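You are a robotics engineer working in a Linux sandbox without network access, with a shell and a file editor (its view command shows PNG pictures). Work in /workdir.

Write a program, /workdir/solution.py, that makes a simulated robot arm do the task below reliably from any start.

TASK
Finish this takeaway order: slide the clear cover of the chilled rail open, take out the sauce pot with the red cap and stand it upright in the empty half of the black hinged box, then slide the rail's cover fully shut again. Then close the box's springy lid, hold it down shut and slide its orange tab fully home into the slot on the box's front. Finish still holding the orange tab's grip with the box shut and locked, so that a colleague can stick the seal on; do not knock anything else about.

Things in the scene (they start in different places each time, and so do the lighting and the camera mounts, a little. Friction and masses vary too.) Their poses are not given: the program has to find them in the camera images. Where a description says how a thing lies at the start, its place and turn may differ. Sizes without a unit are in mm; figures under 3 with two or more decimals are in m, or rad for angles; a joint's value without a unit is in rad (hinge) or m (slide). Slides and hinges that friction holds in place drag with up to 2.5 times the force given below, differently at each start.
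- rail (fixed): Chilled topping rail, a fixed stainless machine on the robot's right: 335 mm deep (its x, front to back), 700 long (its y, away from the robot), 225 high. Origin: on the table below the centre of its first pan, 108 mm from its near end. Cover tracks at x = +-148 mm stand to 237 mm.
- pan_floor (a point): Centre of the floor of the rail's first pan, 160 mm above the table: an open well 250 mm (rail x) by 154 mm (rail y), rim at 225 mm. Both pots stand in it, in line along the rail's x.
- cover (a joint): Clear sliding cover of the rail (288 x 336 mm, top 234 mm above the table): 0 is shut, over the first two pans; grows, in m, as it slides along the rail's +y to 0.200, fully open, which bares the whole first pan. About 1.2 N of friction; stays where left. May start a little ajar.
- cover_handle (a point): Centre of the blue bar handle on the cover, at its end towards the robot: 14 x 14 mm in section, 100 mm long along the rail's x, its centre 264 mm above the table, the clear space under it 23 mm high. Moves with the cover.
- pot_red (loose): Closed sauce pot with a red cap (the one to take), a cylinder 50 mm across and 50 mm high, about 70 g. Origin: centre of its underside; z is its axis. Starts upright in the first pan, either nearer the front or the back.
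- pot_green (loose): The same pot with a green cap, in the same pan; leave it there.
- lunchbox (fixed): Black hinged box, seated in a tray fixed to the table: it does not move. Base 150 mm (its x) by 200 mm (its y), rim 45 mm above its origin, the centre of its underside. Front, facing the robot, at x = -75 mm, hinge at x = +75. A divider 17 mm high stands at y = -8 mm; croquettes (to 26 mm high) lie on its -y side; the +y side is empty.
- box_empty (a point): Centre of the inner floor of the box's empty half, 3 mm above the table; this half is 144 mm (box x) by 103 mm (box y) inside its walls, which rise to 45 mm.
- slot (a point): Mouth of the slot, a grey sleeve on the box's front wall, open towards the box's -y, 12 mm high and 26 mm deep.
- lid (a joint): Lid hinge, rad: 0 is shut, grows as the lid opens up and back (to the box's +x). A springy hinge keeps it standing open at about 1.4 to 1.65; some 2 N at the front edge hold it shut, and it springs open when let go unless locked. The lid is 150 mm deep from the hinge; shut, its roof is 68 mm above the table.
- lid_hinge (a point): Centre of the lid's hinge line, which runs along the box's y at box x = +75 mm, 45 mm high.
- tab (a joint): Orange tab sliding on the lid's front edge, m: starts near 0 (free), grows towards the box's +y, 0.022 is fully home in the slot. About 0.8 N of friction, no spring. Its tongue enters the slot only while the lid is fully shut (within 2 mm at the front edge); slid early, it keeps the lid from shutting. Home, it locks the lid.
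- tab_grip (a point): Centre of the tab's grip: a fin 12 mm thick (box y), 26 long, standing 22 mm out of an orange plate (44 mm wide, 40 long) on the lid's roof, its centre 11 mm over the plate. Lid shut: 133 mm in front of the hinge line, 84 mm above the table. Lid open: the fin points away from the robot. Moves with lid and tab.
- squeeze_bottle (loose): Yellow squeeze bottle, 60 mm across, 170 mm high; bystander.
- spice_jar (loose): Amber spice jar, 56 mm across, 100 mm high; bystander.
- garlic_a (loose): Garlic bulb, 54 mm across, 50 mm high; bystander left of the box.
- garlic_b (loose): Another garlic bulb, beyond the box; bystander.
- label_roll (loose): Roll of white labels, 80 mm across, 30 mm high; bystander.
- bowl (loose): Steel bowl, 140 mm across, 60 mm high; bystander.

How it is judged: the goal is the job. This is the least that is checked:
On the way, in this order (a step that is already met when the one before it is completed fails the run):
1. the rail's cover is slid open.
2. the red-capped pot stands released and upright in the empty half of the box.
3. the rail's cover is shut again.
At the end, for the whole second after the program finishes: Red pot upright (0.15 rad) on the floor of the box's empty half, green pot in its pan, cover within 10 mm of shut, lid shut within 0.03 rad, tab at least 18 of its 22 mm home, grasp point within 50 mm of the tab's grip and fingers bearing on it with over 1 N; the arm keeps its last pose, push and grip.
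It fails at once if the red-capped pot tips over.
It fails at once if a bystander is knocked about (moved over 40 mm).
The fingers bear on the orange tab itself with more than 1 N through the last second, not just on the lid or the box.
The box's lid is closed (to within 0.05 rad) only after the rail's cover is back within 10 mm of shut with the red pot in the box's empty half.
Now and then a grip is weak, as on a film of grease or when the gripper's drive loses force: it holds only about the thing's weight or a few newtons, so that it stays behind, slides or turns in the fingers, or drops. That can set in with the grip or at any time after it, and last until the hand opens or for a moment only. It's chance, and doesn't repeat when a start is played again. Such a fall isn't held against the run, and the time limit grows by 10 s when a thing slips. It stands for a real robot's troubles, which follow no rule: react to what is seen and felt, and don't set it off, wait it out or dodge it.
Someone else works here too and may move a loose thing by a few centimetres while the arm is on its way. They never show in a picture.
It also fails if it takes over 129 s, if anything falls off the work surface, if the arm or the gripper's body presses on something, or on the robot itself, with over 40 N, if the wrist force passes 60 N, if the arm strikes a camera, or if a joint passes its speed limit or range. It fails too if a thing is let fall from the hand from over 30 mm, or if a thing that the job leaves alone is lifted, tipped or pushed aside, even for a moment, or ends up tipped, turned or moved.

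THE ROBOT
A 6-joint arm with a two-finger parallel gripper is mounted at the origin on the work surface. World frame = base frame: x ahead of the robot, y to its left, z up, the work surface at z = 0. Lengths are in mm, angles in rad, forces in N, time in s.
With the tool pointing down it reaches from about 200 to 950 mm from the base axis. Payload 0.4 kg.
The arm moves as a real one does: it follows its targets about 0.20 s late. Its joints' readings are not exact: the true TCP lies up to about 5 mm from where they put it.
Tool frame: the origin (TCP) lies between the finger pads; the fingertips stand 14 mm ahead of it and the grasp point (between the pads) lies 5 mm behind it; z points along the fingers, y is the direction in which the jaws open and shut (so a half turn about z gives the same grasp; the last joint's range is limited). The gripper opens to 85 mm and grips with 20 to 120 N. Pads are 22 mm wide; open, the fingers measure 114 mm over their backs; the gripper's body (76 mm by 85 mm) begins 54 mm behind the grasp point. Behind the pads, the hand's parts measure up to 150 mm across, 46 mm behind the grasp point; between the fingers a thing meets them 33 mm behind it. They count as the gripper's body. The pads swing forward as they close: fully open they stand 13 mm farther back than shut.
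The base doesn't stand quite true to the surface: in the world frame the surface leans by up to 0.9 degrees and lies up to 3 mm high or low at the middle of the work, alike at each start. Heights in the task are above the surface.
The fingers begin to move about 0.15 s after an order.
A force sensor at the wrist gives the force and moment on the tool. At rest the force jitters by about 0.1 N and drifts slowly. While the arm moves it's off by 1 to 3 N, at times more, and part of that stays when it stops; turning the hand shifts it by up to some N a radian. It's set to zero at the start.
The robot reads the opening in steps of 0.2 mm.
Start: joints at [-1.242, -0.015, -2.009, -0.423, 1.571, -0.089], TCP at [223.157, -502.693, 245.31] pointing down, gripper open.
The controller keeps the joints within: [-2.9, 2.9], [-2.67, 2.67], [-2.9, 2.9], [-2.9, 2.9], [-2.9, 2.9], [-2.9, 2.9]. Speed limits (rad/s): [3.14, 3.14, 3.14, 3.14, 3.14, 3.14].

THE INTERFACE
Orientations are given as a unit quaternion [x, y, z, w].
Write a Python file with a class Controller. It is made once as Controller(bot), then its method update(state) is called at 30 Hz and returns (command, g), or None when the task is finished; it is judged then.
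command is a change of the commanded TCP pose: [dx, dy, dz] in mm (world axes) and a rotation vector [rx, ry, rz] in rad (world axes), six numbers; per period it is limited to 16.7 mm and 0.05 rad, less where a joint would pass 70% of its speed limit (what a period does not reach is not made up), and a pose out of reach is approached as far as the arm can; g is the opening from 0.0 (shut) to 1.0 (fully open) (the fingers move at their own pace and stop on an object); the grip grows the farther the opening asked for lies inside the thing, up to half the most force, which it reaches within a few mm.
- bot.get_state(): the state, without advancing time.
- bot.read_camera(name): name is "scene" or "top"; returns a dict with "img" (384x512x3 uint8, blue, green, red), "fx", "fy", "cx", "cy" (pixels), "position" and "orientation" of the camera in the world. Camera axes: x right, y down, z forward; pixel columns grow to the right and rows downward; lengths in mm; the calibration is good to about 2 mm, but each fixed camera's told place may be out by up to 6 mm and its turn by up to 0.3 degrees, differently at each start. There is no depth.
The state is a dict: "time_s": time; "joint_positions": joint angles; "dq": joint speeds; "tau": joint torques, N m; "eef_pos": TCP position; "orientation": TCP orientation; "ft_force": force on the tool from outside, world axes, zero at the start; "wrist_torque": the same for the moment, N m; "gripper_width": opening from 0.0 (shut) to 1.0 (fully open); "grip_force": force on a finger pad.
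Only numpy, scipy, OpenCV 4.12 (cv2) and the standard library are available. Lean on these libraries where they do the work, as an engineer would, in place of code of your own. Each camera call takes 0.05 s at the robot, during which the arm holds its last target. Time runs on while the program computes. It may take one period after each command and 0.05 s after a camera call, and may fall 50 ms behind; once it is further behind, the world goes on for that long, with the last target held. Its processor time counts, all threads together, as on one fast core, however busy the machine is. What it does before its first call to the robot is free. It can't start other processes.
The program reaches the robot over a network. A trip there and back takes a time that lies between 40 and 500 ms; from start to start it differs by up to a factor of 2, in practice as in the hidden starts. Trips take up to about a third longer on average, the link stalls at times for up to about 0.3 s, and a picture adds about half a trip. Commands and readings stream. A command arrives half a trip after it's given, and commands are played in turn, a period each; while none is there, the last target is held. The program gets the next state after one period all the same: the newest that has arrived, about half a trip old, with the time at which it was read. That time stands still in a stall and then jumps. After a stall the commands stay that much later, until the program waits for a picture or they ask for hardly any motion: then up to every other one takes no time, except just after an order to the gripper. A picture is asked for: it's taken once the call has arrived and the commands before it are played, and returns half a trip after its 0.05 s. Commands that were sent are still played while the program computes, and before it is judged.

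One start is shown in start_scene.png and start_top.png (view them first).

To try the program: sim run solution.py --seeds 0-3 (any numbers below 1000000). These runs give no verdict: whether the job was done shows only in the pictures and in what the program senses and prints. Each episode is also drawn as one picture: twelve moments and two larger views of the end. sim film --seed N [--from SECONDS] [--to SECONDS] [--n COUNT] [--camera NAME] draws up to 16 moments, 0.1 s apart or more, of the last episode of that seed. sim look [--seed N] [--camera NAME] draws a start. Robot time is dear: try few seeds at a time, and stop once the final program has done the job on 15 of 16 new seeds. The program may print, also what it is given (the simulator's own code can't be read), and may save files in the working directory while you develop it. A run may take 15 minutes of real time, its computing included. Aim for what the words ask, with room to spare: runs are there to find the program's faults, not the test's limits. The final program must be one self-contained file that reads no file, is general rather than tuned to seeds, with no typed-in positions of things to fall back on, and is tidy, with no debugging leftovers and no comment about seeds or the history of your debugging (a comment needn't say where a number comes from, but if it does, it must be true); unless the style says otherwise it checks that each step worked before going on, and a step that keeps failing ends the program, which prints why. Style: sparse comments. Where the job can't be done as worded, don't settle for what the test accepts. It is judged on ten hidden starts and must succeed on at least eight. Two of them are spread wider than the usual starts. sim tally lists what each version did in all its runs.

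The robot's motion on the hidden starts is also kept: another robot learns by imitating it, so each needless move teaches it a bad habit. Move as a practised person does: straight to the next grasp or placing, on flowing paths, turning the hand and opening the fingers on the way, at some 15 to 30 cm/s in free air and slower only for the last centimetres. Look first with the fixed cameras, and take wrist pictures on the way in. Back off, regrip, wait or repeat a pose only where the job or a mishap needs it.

View /workdir/start_scene.png

View /workdir/start_top.png

```bash
cd /workdir; ls -la; sim --help; sim run --help; sim look --help; sim film --help; nproc; python -c "import sys;print(sys.version)"; pip list 2>/dev/null
```

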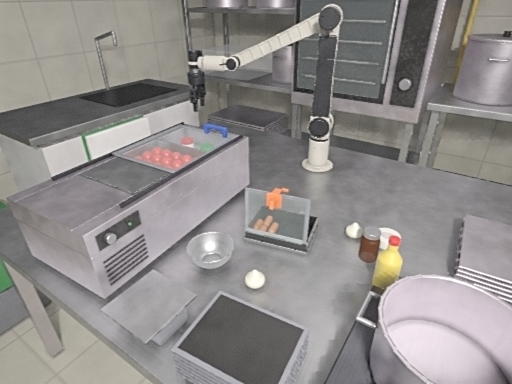

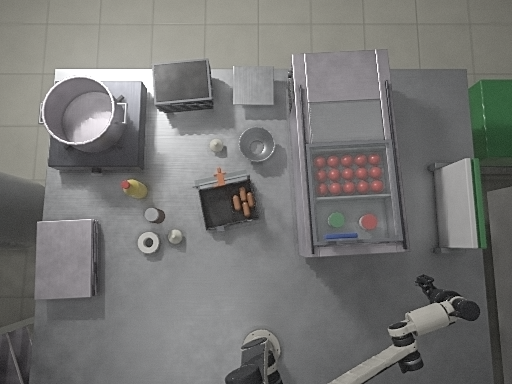

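```text
total 544
drwxr-xr-x  3 agent agent   4096 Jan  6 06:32 .
drwxr-xr-x 23 root  root    4096 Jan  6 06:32 ..
drwxr-xr-x  2 agent agent   4096 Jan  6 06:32 pics
-rw-r--r--  1 agent agent 281808 Jan  1  1970 start_scene.png
-rw-r--r--  1 agent agent 259144 Jan  1  1970 start_top.png
usage: sim [-h] {run,look,film,tally} ...

positional arguments:
  {run,look,film,tally}

options:
  -h, --help            show this help message and exit
usage: sim run [-h] [--seeds SEEDS] [--film] program

positional arguments:
  program

options:
  -h, --help     show this help message and exit
  --seeds SEEDS
  --film
usage: sim look [-h] [--seed SEED] [--camera CAMERA]

options:
  -h, --help       show this help message and exit
  --seed SEED
  --camera CAMERA
usage: sim film [-h] [--seed SEED] [--from START] [--to STOP] [--n N]
                [--camera CAMERA]

options:
  -h, --help       show this help message and exit
  --seed SEED
  --from START
  --to STOP
  --n N
  --camera CAMERA
4
3.13.15 (main, Aug  5 2026, 12:25:43) [GCC 15.3.0]
```

```bash
cd /workdir; mkdir -p data; cat > probe.py <<'E'
import pickle, numpy as np, glob, time
class Controller:
    def __init__(s, bot):
        s.bot=bot
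        st=bot.get_state()
        d={'st':st}
        for n in ('top','scene'):
            d[n]=bot.read_camera(n)
            print(n,{k:v for k,v in d[n].items() if k!='img'}, bot.get_state()['time_s'])
        d['top2']=bot.read_camera('top')
        print(st)
        i=len(glob.glob('/workdir/data/*.pkl'))
        fn='/workdir/data/p%d.pkl'%time.time_ns()
        pickle.dump(d,open(fn,'wb')); print(fn)
    def update(s,st): return None
E
sim run probe.py --seeds 0-3; ls data pics; sim look --seed 4 --camera top
```

```text
seed 0: ran (2.62 s)
  peaks (forces smoothed over 0.04 s; joint_speed as a share of its limit): {'wrist_N': 0.05, 'joint_speed': 0.0}
  printed:
    top {'fx': 364.668936189581, 'fy': 364.668936189581, 'cx': 254.66464142014846, 'cy': 190.60980402297733, 'position': array([ 343.17883625,   31.59781822, 1392.40395222]), 'orientation': array([ 0.70841299, -0.70051512,  0.06174341, -0.06014445])} 0.2667
    scene {'fx': 334.75280364779616, 'fy': 334.75280364779616, 'cx': 257.84808563575257, 'cy': 187.44679886225074, 'position': array([1293.68203601,  543.983639  ,  700.58656906]), 'orientation': array([ 0.40350215,  0.77079721, -0.43722741, -0.22779349])} 0.7167
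    {'time_s': 0.0, 'joint_positions': array([-1.2405103 , -0.01505804, -2.01216397, -0.41894004,  1.57358981,
           -0.08925644]), 'dq': array([ 0.00115799, -0.00078915, -0.00047945, -0.00079051,  0.00065195,
            0.00016588]), 'tau': array([-1.15316812e-01, -1.68615862e+01,  1.35746957e+01, -2.84562800e+00,
           -3.79057972e-02,  1.26611556e-02]), 'eef_pos': array([ 223.86071973, -500.17334115,  242.7339874 ]), 'orientation': array([ 0.83884188, -0.54436089, -0.00203813, -0.00337259]), 'ft_force': array([0., 0., 0.]), 'wrist_torque': array([-3.44680031e-05, -4.84975816e-04,  2.93366915e-04]), 'grip_force': 0.0, 'gripper_width': 0.9992037470725995}
    /workdir/data/p1799217195312788429.pkl
seed 1: ran (2.39 s)
  peaks (forces smoothed over 0.04 s; joint_speed as a share of its limit): {'wrist_N': 0.05, 'joint_speed': 0.0}
  printed:
    top {'fx': 364.668936189581, 'fy': 364.668936189581, 'cx': 254.66464142014846, 'cy': 190.60980402297733, 'position': array([ 342.78023947,   52.22808266, 1374.23270394]), 'orientation': array([ 0.70996858, -0.6985323 ,  0.07169875, -0.05344645])} 0.25
    scene {'fx': 334.75280364779616, 'fy': 334.75280364779616, 'cx': 257.84808563575257, 'cy': 187.44679886225074, 'position': array([1277.82879613,  564.73247766,  700.7610338 ]), 'orientation': array([ 0.39940309,  0.77789292, -0.43873527, -0.20705347])} 0.6
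    {'time_s': 0.0, 'joint_positions': array([-1.24048412, -0.01503405, -2.01220047, -0.4189661 ,  1.5735972 ,
           -0.0891872 ]), 'dq': array([ 0.00073654, -0.00049206, -0.00038956, -0.00056223,  0.00182471,
            0.00069765]), 'tau': array([-1.08466363e-01, -1.69030108e+01,  1.35903308e+01, -2.84093661e+00,
           -2.99743561e-03,  2.94428811e-02]), 'eef_pos': array([ 223.8726879 , -500.15964633,  242.70504087]), 'orientation': array([ 0.83883008, -0.54437894, -0.00204957, -0.00338603]), 'ft_force': array([0., 0., 0.]), 'wrist_torque': array([0.00562115, 0.00374721, 0.00211811]), 'grip_force': 0.0, 'gripper_width': 0.9992037470725995}
    /workdir/data/p1799217195246017830.pkl
seed 2: ran (3.02 s)
  peaks (forces smoothed over 0.04 s; joint_speed as a share of its limit): {'wrist_N': 0.05, 'joint_speed': 0.0}
  printed:
    top {'fx': 364.668936189581, 'fy': 364.668936189581, 'cx': 254.66464142014846, 'cy': 190.60980402297733, 'position': array([ 340.58227984,   23.57260329, 1375.52183601]), 'orientation': array([ 0.70459662, -0.70427414,  0.05147949, -0.06993856])} 0.3917
    scene {'fx': 334.75280364779616, 'fy': 334.75280364779616, 'cx': 257.84808563575257, 'cy': 187.44679886225074, 'position': array([1266.27898158,  570.2073357 ,  694.68068051]), 'orientation': array([ 0.38583008,  0.77766023, -0.44278493, -0.22432392])} 0.975
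    {'time_s': 0.0, 'joint_positions': array([-1.24044889, -0.01503316, -2.01218364, -0.41894248,  1.57356872,
           -0.0891662 ]), 'dq': array([ 0.00066054, -0.00087257,  0.00051843, -0.00031697,  0.00152941,
           -0.00028225]), 'tau': array([ -0.11520333, -16.93085688,  13.57346116,  -2.84625776,
            -0.03503935,  -0.02273044]), 'eef_pos': array([ 223.88545767, -500.15514219,  242.70994056]), 'orientation': array([ 0.83883398, -0.54437294, -0.00206147, -0.00337713]), 'ft_force': array([0., 0., 0.]), 'wrist_torque': array([-8.62909607e-05,  8.16629629e-04,  6.15815056e-04]), 'grip_force': 0.0, 'gripper_width': 0.9992037470725995}
    /workdir/data/p1799217197720755668.pkl
seed 3: ran (3.06 s)
  peaks (forces smoothed over 0.04 s; joint_speed as a share of its limit): {'wrist_N': 0.05, 'joint_speed': 0.0}
  printed:
    top {'fx': 364.668936189581, 'fy': 364.668936189581, 'cx': 254.66464142014846, 'cy': 190.60980402297733, 'position': array([ 369.04610722,   20.14084459, 1408.82293428]), 'orientation': array([ 0.71071088, -0.70025946,  0.04688759, -0.04825236])} 0.4
    scene {'fx': 334.75280364779616, 'fy': 334.75280364779616, 'cx': 257.84808563575257, 'cy': 187.44679886225074, 'position': array([1283.27562261,  569.99924006,  695.58913129]), 'orientation': array([ 0.387999  ,  0.77144909, -0.45417088, -0.21920741])} 0.95
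    {'time_s': 0.0, 'joint_positions': array([-1.24047428, -0.01503787, -2.01220978, -0.41894546,  1.57363243,
           -0.08920099]), 'dq': array([ 0.00056017, -0.00029499,  0.00019757, -0.00019565,  0.00103973,
           -0.00013913]), 'tau': array([-1.41643271e-01, -1.69776411e+01,  1.35663443e+01, -2.81081666e+00,
           -2.01322767e-02, -4.50516162e-03]), 'eef_pos': array([ 223.88174703, -500.14780537,  242.69860746]), 'orientation': array([ 0.83883641, -0.54436906, -0.00204898, -0.00340796]), 'ft_force': array([0., 0., 0.]), 'wrist_torque': array([-0.00442522,  0.00069311,  0.00337345]), 'grip_force': 0.0, 'gripper_width': 0.9992037470725995}
    /workdir/data/p1799217196246100024.pkl
4 run
data:
p1799217195246017830.pkl
p1799217195312788429.pkl
p1799217196246100024.pkl
p1799217197720755668.pkl

pics:
picture: /workdir/pics/look_1.png
```

```bash
cd /workdir; cd data; mv p1799217195312788429.pkl s0.pkl; mv p1799217195246017830.pkl s1.pkl; mv p1799217197720755668.pkl s2.pkl; mv p1799217196246100024.pkl s3.pkl; cd ..
sed -i "/print(n,/d; /print(st)/d; /top2/d" probe.py
sim run probe.py --seeds 4-19 > probe.log; python - <<'E'
import re,os
t=open('probe.log').read()
for m in re.finditer(r'seed (\d+):.*?(/workdir/data/p\d+.pkl)',t,re.S): os.rename(m[2],f'data/s{m[1]}.pkl')
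import pickle,cv2,numpy as np
D=[pickle.load(open(f'data/s{i}.pkl','rb')) for i in range(20)]
cv2.imwrite('a.png',np.vstack([np.hstack([D[i*4+j]['top']['img'][30:300,100:470] for j in range(4)]) for i in range(5)]))
cv2.imwrite('b.png',np.vstack([np.hstack([D[i*4+j]['scene']['img'][70:330,30:420] for j in range(4)]) for i in range(5)]))
cv2.imwrite('c.png',cv2.resize(D[0]['top']['img'][110:280,170:430],None,fx=6,fy=6,interpolation=cv2.INTER_CUBIC))
cv2.imwrite('d.png',cv2.resize(D[0]['scene']['img'][100:280,90:350],None,fx=6,fy=6,interpolation=cv2.INTER_CUBIC))
E
ls pics
```

View /workdir/a.png

View /workdir/b.png

View /workdir/c.png

View /workdir/d.png

```text
look_1.png
```

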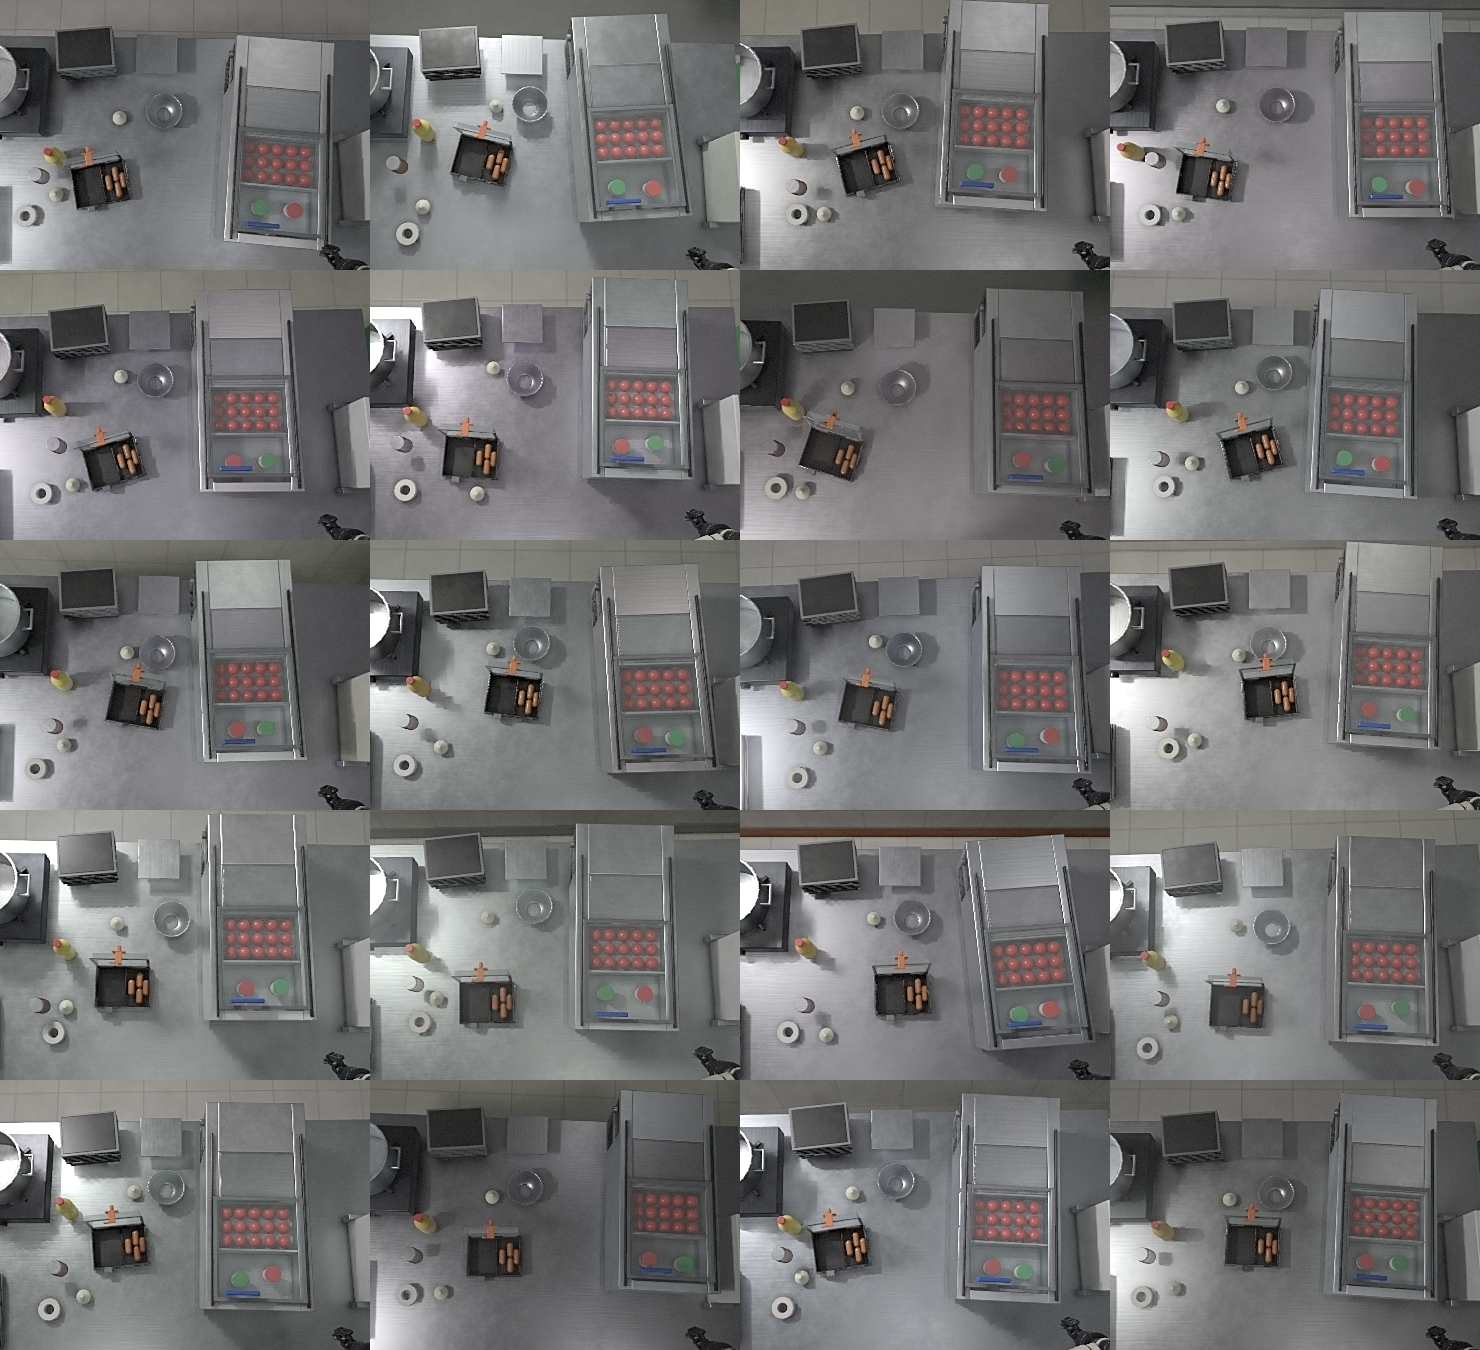

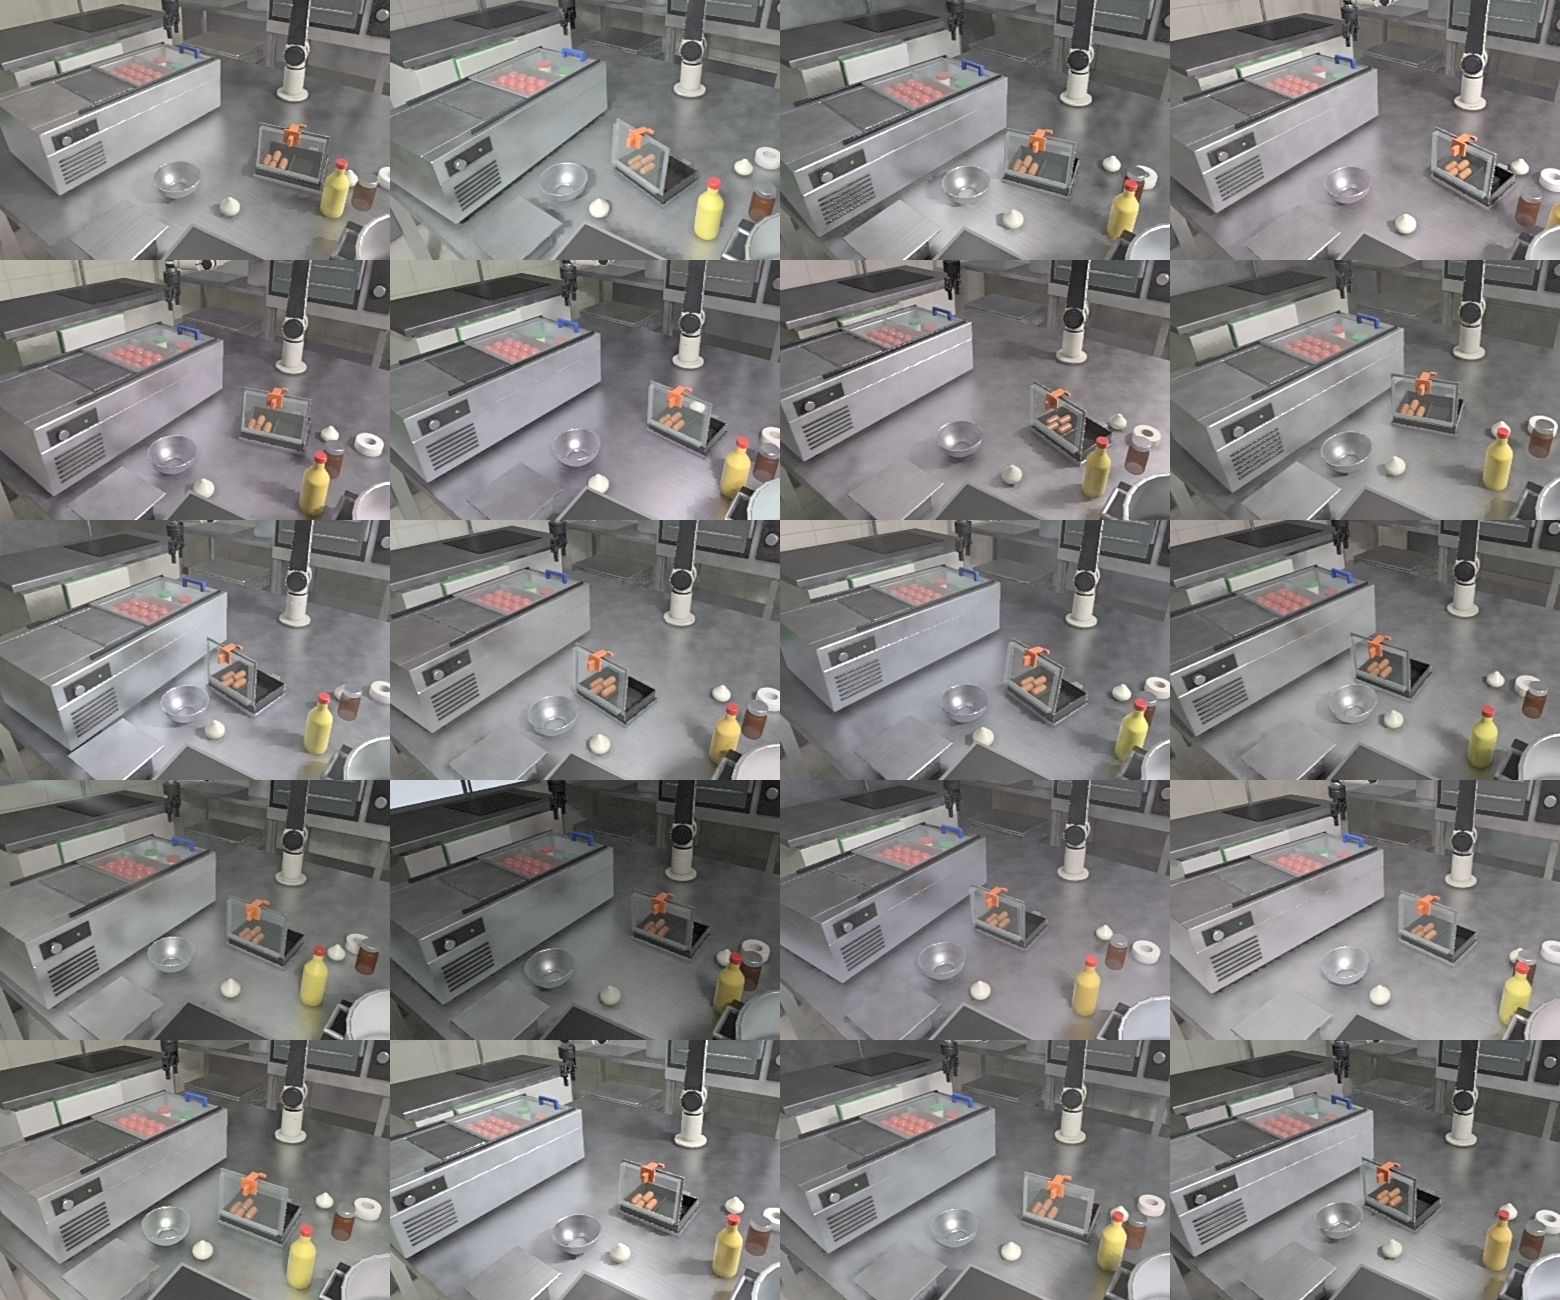

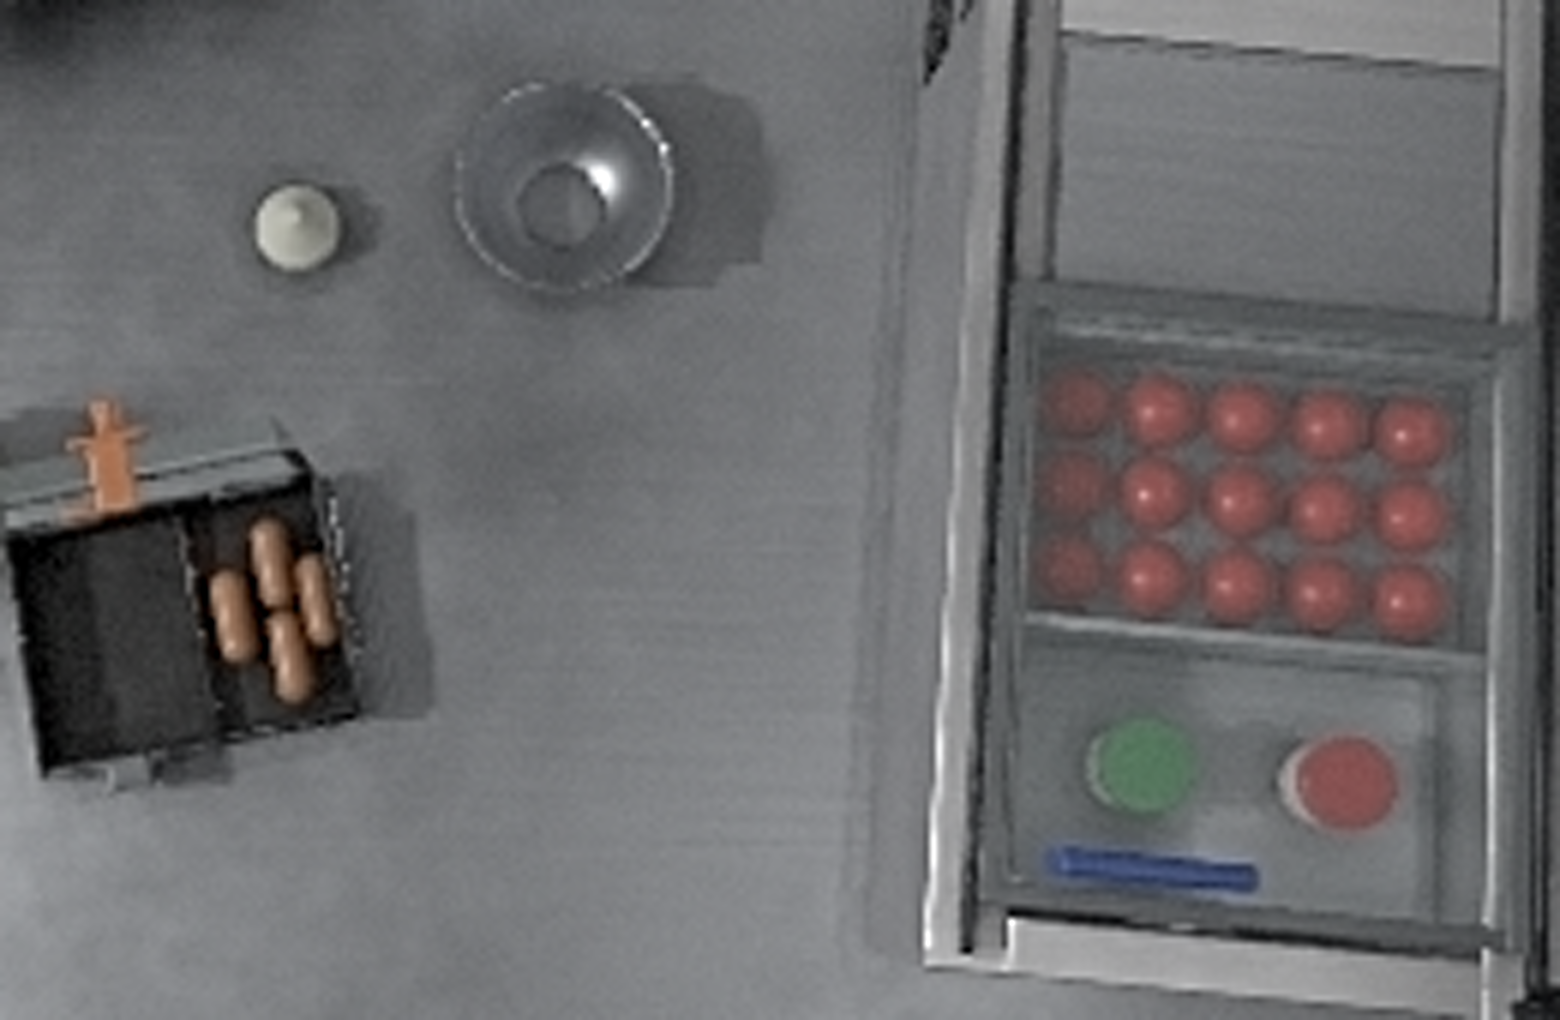

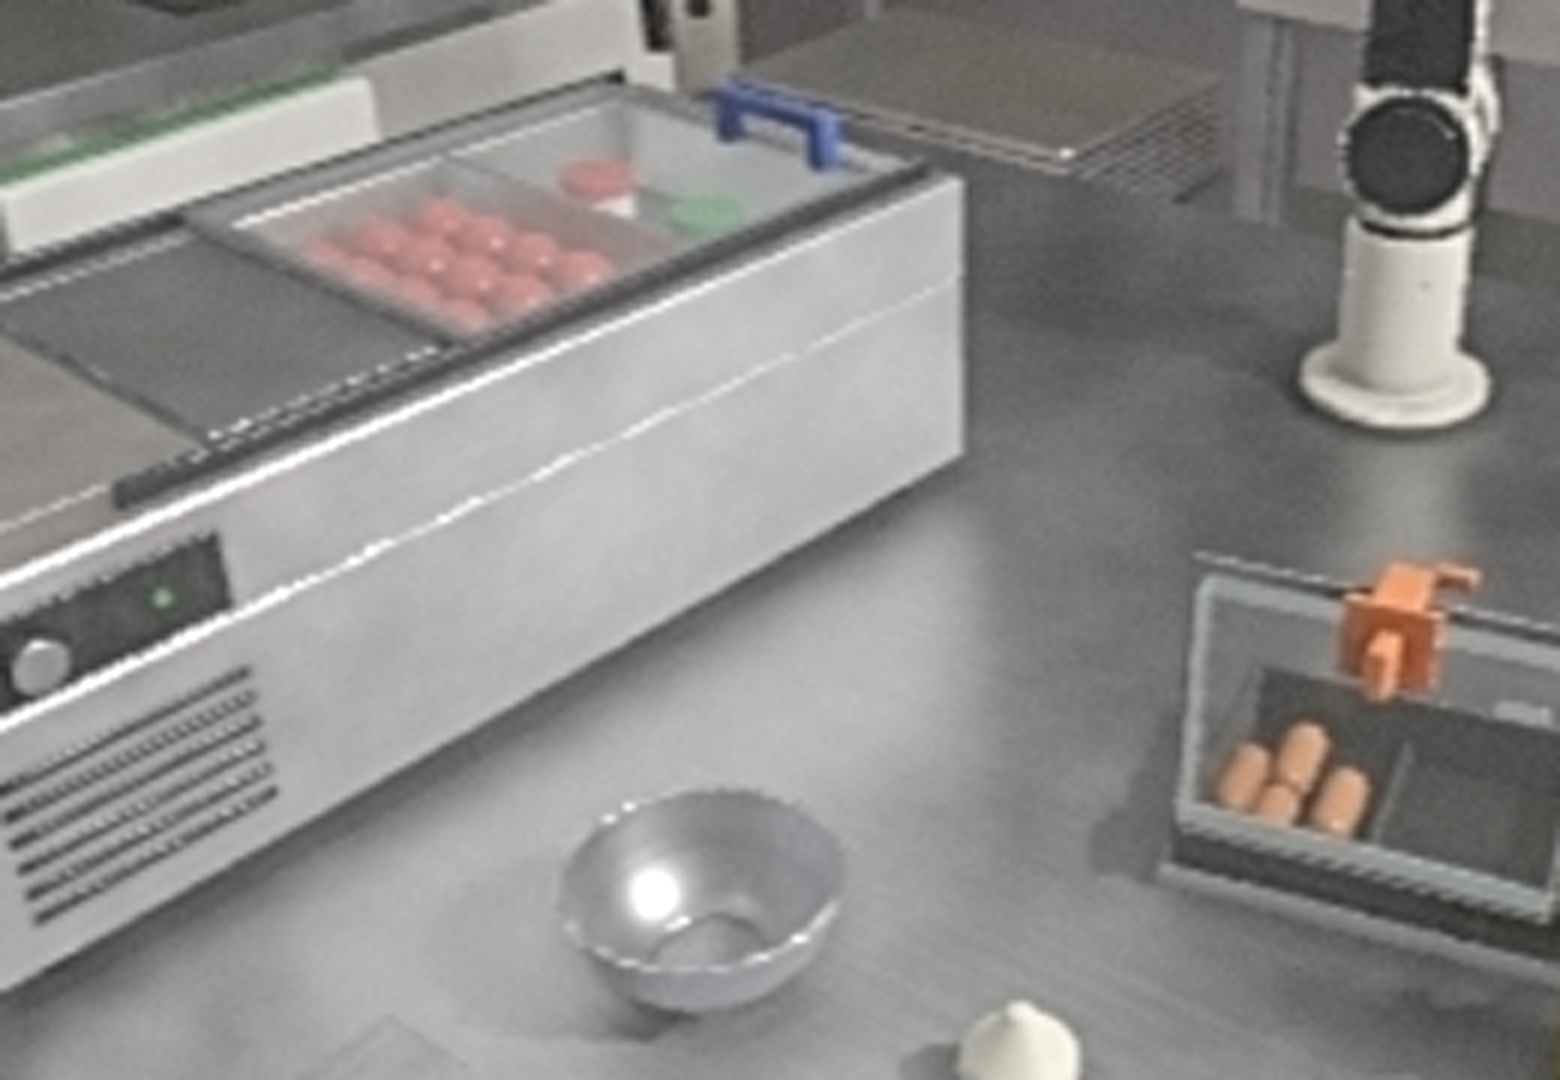

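```bash
cd /workdir; cat > lib.py <<'E'
import pickle,cv2,numpy as np
from scipy.spatial.transform import Rotation as R
def load(i): return pickle.load(open(f'/workdir/data/s{i}.pkl','rb'))
def proj(c,P):
    p=(np.atleast_2d(P)-c['position'])@R.from_quat(c['orientation']).as_matrix()
    return np.c_[c['fx']*p[:,0]/p[:,2]+c['cx'],c['fy']*p[:,1]/p[:,2]+c['cy']]
def back(c,uv,z):
    uv=np.atleast_2d(uv)
    d=np.c_[(uv[:,0]-c['cx'])/c['fx'],(uv[:,1]-c['cy'])/c['fy'],np.ones(len(uv))]@R.from_quat(c['orientation']).as_matrix().T
    return c['position']+d*((z-c['position'][2])/d[:,2])[:,None]
E
python - <<'E'
from lib import *
T=[];S=[]
for i in [0,1,5,8,11,13,15,17]:
    d=load(i)
    for n,L in(('top',T),('scene',S)):
        im=d[n]['img'];h=cv2.cvtColor(im,cv2.COLOR_BGR2HSV)
        m=((h[...,0]>5)&(h[...,0]<16)&(h[...,1]>130)&(h[...,2]>110)).astype(np.uint8); m[:,350:]=0; m[:100]=0
        y,x=np.nonzero(m); x=int(np.median(x));y=int(np.median(y))
        L.append(cv2.resize(im[y-35:y+60,x-50:x+45],None,fx=5,fy=5,interpolation=cv2.INTER_CUBIC))
cv2.imwrite('a.png',np.vstack([np.hstack(T[:4]),np.hstack(S[:4]),np.hstack(T[4:]),np.hstack(S[4:])]))
E
```

View /workdir/a.png

```text
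numpy/_core/fromnumeric.py:3860: RuntimeWarning: Mean of empty slice.
  return _methods._mean(a, axis=axis, dtype=dtype,
numpy/_core/_methods.py:144: RuntimeWarning: invalid value encountered in scalar divide
  ret = ret.dtype.type(ret / rcount)
Traceback (most recent call last):
  File "<stdin>", line 8, in <module>
ValueError: cannot convert float NaN to integer
```

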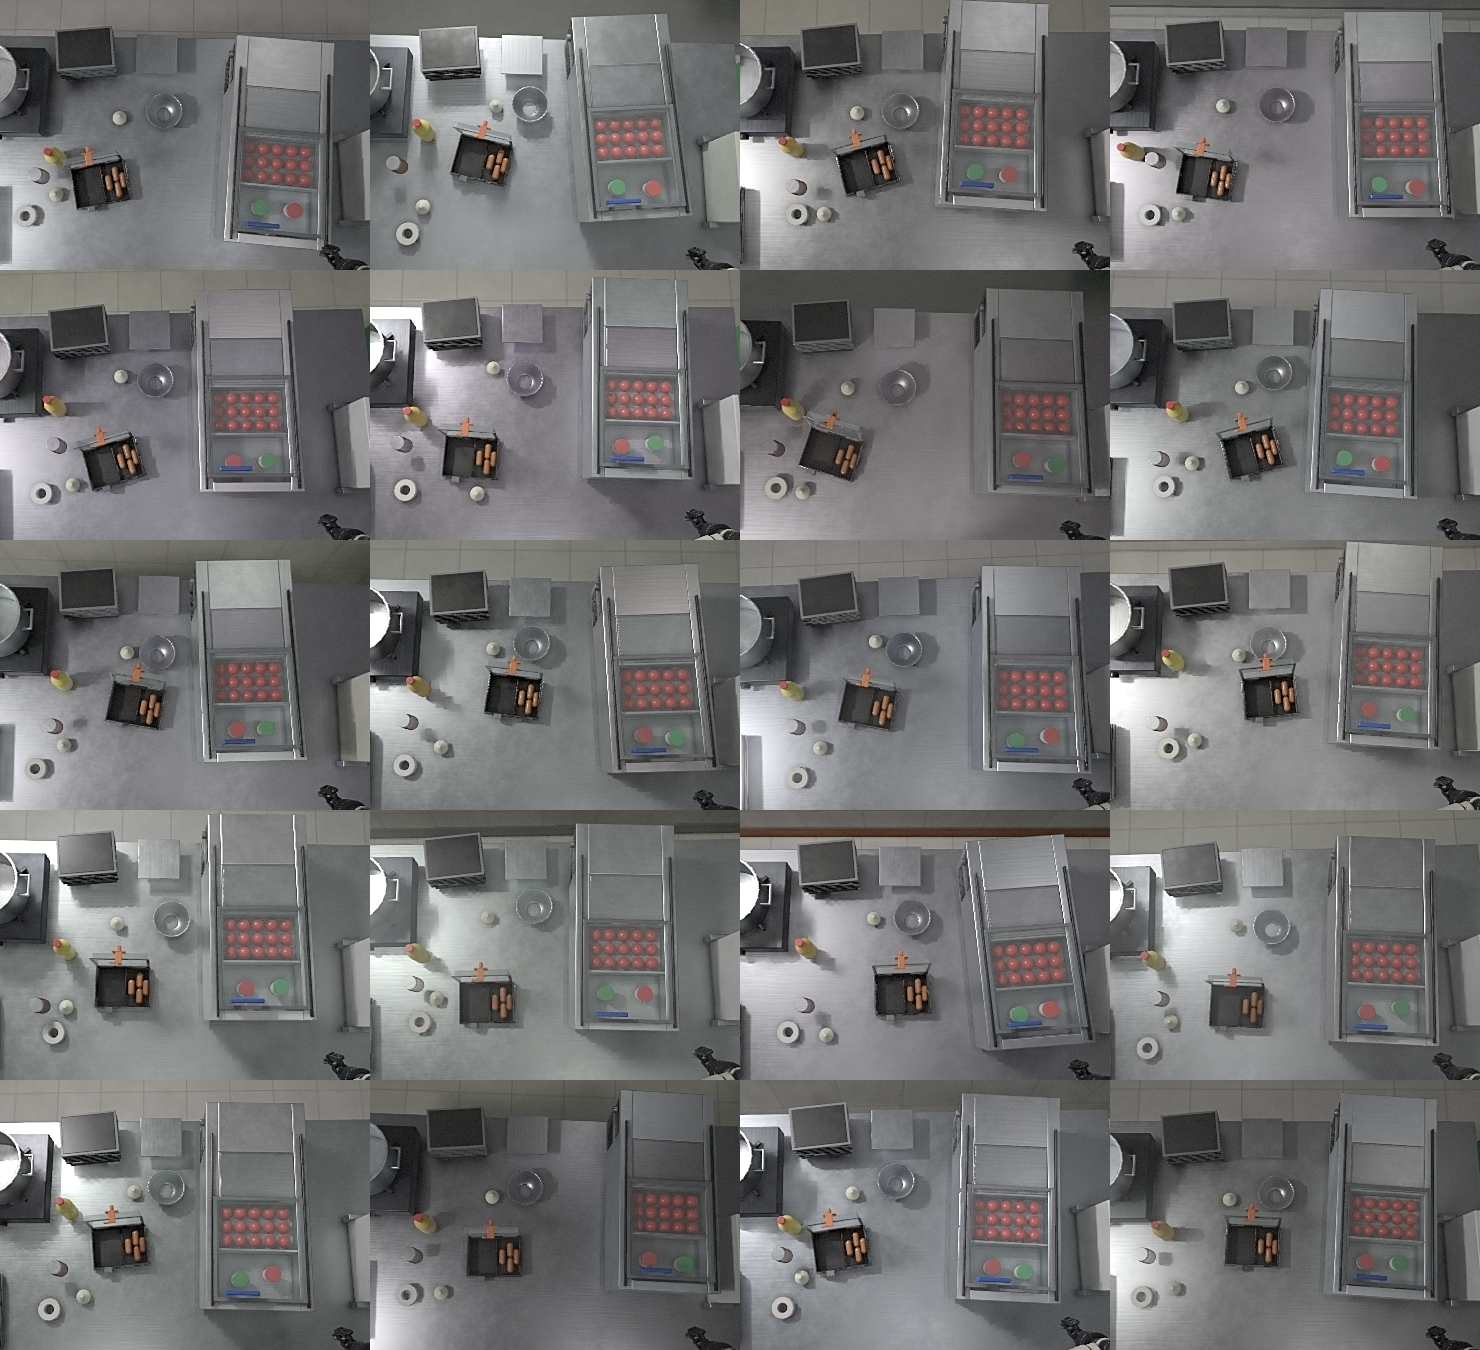

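```bash
cd /workdir; python - <<'E'
from lib import *
T=[];S=[]
for i in [0,1,5,8,11,13,15,17]:
    d=load(i)
    for n,L in(('top',T),('scene',S)):
        im=d[n]['img'];h=cv2.cvtColor(im,cv2.COLOR_BGR2HSV)
        m=((h[...,0]>6)&(h[...,0]<16)&(h[...,1]>100)&(h[...,2]>70)).astype(np.uint8); m[:,350:]=0; m[:130]=0
        y,x=np.nonzero(m); x=int(np.median(x));y=int(np.median(y))
        L.append(cv2.resize(im[y-50:y+45,x-50:x+45],None,fx=5,fy=5,interpolation=cv2.INTER_CUBIC))
cv2.imwrite('a.png',np.vstack([np.hstack(T[:4]),np.hstack(S[:4]),np.hstack(T[4:]),np.hstack(S[4:])]))
E
```

View /workdir/a.png

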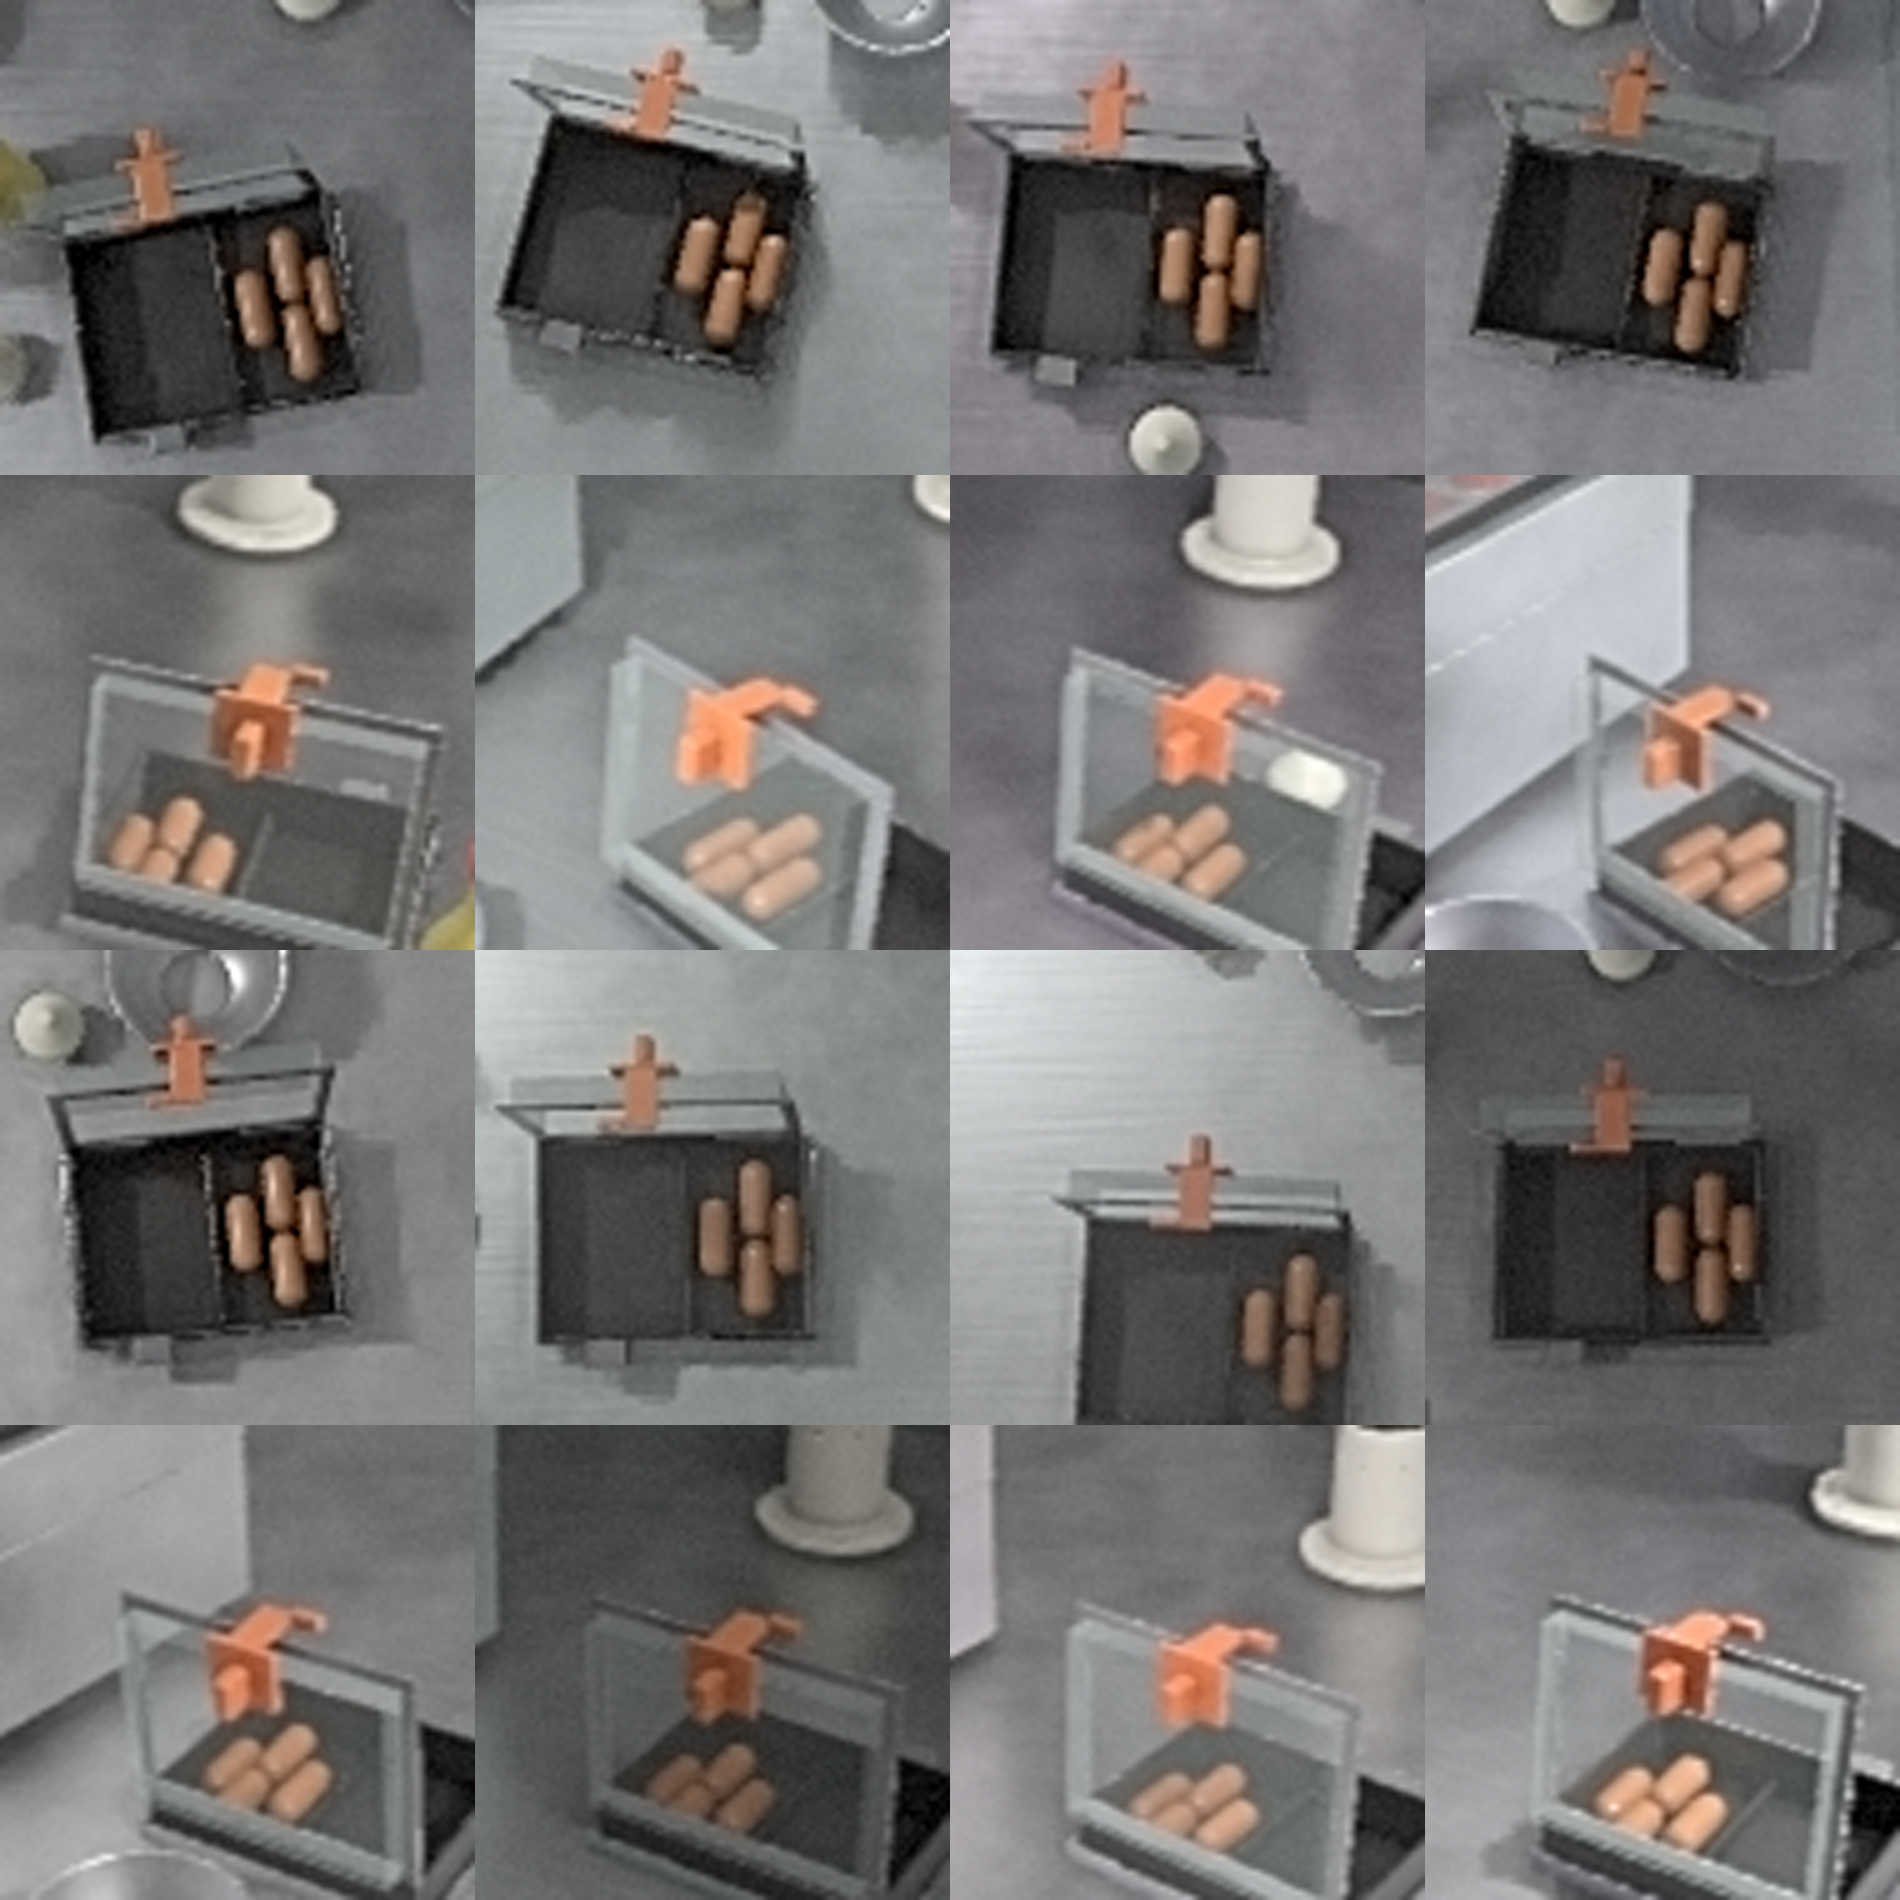

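```bash
cd /workdir; cat >> lib.py <<'E'
def rect(c,o,yaw,xs,ys,z):
    X,Y=np.meshgrid(xs,ys)
    P=np.c_[o[0]+np.cos(yaw)*X.ravel()-np.sin(yaw)*Y.ravel(),o[1]+np.sin(yaw)*X.ravel()+np.cos(yaw)*Y.ravel(),np.full(X.size,z)]
    uv=proj(c,P).astype(np.float32).reshape(*X.shape,2)
    return cv2.remap(c['img'],uv,None,cv2.INTER_CUBIC)
E
python - <<'E'
from lib import *
out=[];acc=[]
for i in range(20):
    d=load(i);r=[]
    for n,z in(('top',266),('scene',258)):
        c=d[n];im=c['img'].astype(float)+8
        b=(im[...,0]-np.maximum(im[...,1],im[...,2]))/im[...,0]
        k,lab,st,ce=cv2.connectedComponentsWithStats((b>.25).astype(np.uint8))
        j=1+np.argmax(st[1:,4]); r.append(back(c,ce[j],z)[0]); r.append(st[j,4])
    c=d['top'];im=c['img'].astype(float)+8
    red=(im[...,2]-np.maximum(im[...,1],im[...,0]))/im[...,2]
    y,x=np.nonzero(red>.3);P=back(c,np.c_[x,y],215)[:,:2];q=P-r[0][:2]
    P=P[(q[:,0]>125)&(q[:,0]<350)&(abs(q[:,1]+50)<190)]
    (cx,cy),(w,h),a=cv2.minAreaRect(P.astype(np.float32));a=(np.radians(a)+np.pi/4)%(np.pi/2)-np.pi/4
    yaw=a-np.pi/2;Rz=np.array([[np.cos(yaw),-np.sin(yaw)],[np.sin(yaw),np.cos(yaw)]])
    print(i,r[0].round(1),r[1],(r[2]-r[0]).round(1),r[3],round(a,3),round(w),round(h),((r[0][:2]-[cx,cy])@Rz).round(1))
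    acc.append(rect(c,(cx,cy),yaw,np.arange(-250,250),np.arange(500,-350,-1),231))
cv2.imwrite('a.png',np.hstack([np.mean(acc,0).astype(np.uint8),acc[6],acc[13]]))
E
```

View /workdir/a.png

```text
0 [ 345.6 -298.7  266. ] 138 [ 6.1  9.3 -8. ] 57 -0.087 169 122 [ -74.8 -204.8]
1 [ 422.  -279.4  266. ] 128 [24.6  9.6 -8. ] 148 0.06 105 206 [ -51.6 -206.7]
2 [ 460.5 -199.5  266. ] 135 [ 7.4 18.2 -8. ] 113 -0.074 196 122 [ -58.  -200.2]
3 [ 416.2 -359.5  266. ] 112 [13.6 24.1 -8. ] 87 0.015 122 170 [ -72.4 -203.3]
4 [ 430.8 -227.8  266. ] 127 [-2.3 -0.8 -8. ] 93 -0.01 167 122 [ -75.4 -191.7]
5 [ 445.6 -300.3  266. ] 137 [ 4.5 -3.1 -8. ] 138 -0.042 197 118 [ -60.1 -206.2]
6 [ 419. -378.  266.] 119 [13.3  8.2 -8. ] 70 -0.017 196 120 [ -61.4 -214.3]
7 [ 422.7 -210.5  266. ] 140 [ 4.1 15.1 -8. ] 100 -0.044 202 122 [ -58.7 -196.1]
8 [ 416.4 -233.2  266. ] 119 [13.2 21.8 -8. ] 60 0.05 123 187 [ -66.  -201.9]
9 [ 408.8 -339.1  266. ] 131 [ 9.  15.6 -8. ] 106 0.044 121 199 [ -61.5 -200.8]
10 [ 376.4 -327.   266. ] 112 [16.9 23.9 -8. ] 51 -0.074 192 122 [ -57.5 -199.1]
11 [ 439.4 -294.2  266. ] 134 [15.   4.6 -8. ] 120 -0.078 168 121 [ -73.7 -204.5]
12 [ 439.6 -240.2  266. ] 125 [22.6 16.7 -8. ] 100 -0.023 200 118 [ -53.1 -209.8]
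13 [ 396.7 -219.   266. ] 97 [-0.  5. -8.] 127 -0.043 199 117 [ -61.8 -219.5]
14 [ 396.  -340.5  266. ] 136 [18.6 19.9 -8. ] 113 0.078 120 204 [ -59.9 -193.4]
15 [ 374.1 -290.3  266. ] 125 [18.4 26.6 -8. ] 141 -0.093 199 115 [ -56.5 -217.1]
16 [ 384.4 -219.3  266. ] 144 [31.2 30.9 -8. ] 152 -0.025 205 118 [ -57.  -216.9]
17 [ 454.5 -376.8  266. ] 115 [20.5  6.1 -8. ] 74 -0.041 194 122 [ -57.3 -202.2]
18 [ 408.  -269.8  266. ] 152 [23.1 20.7 -8. ] 129 -0.085 190 118 [ -62.6 -202.2]
19 [ 445.2 -300.9  266. ] 126 [ 1.5  6.9 -8. ] 82 -0.072 202 121 [ -57.7 -205.6]
```

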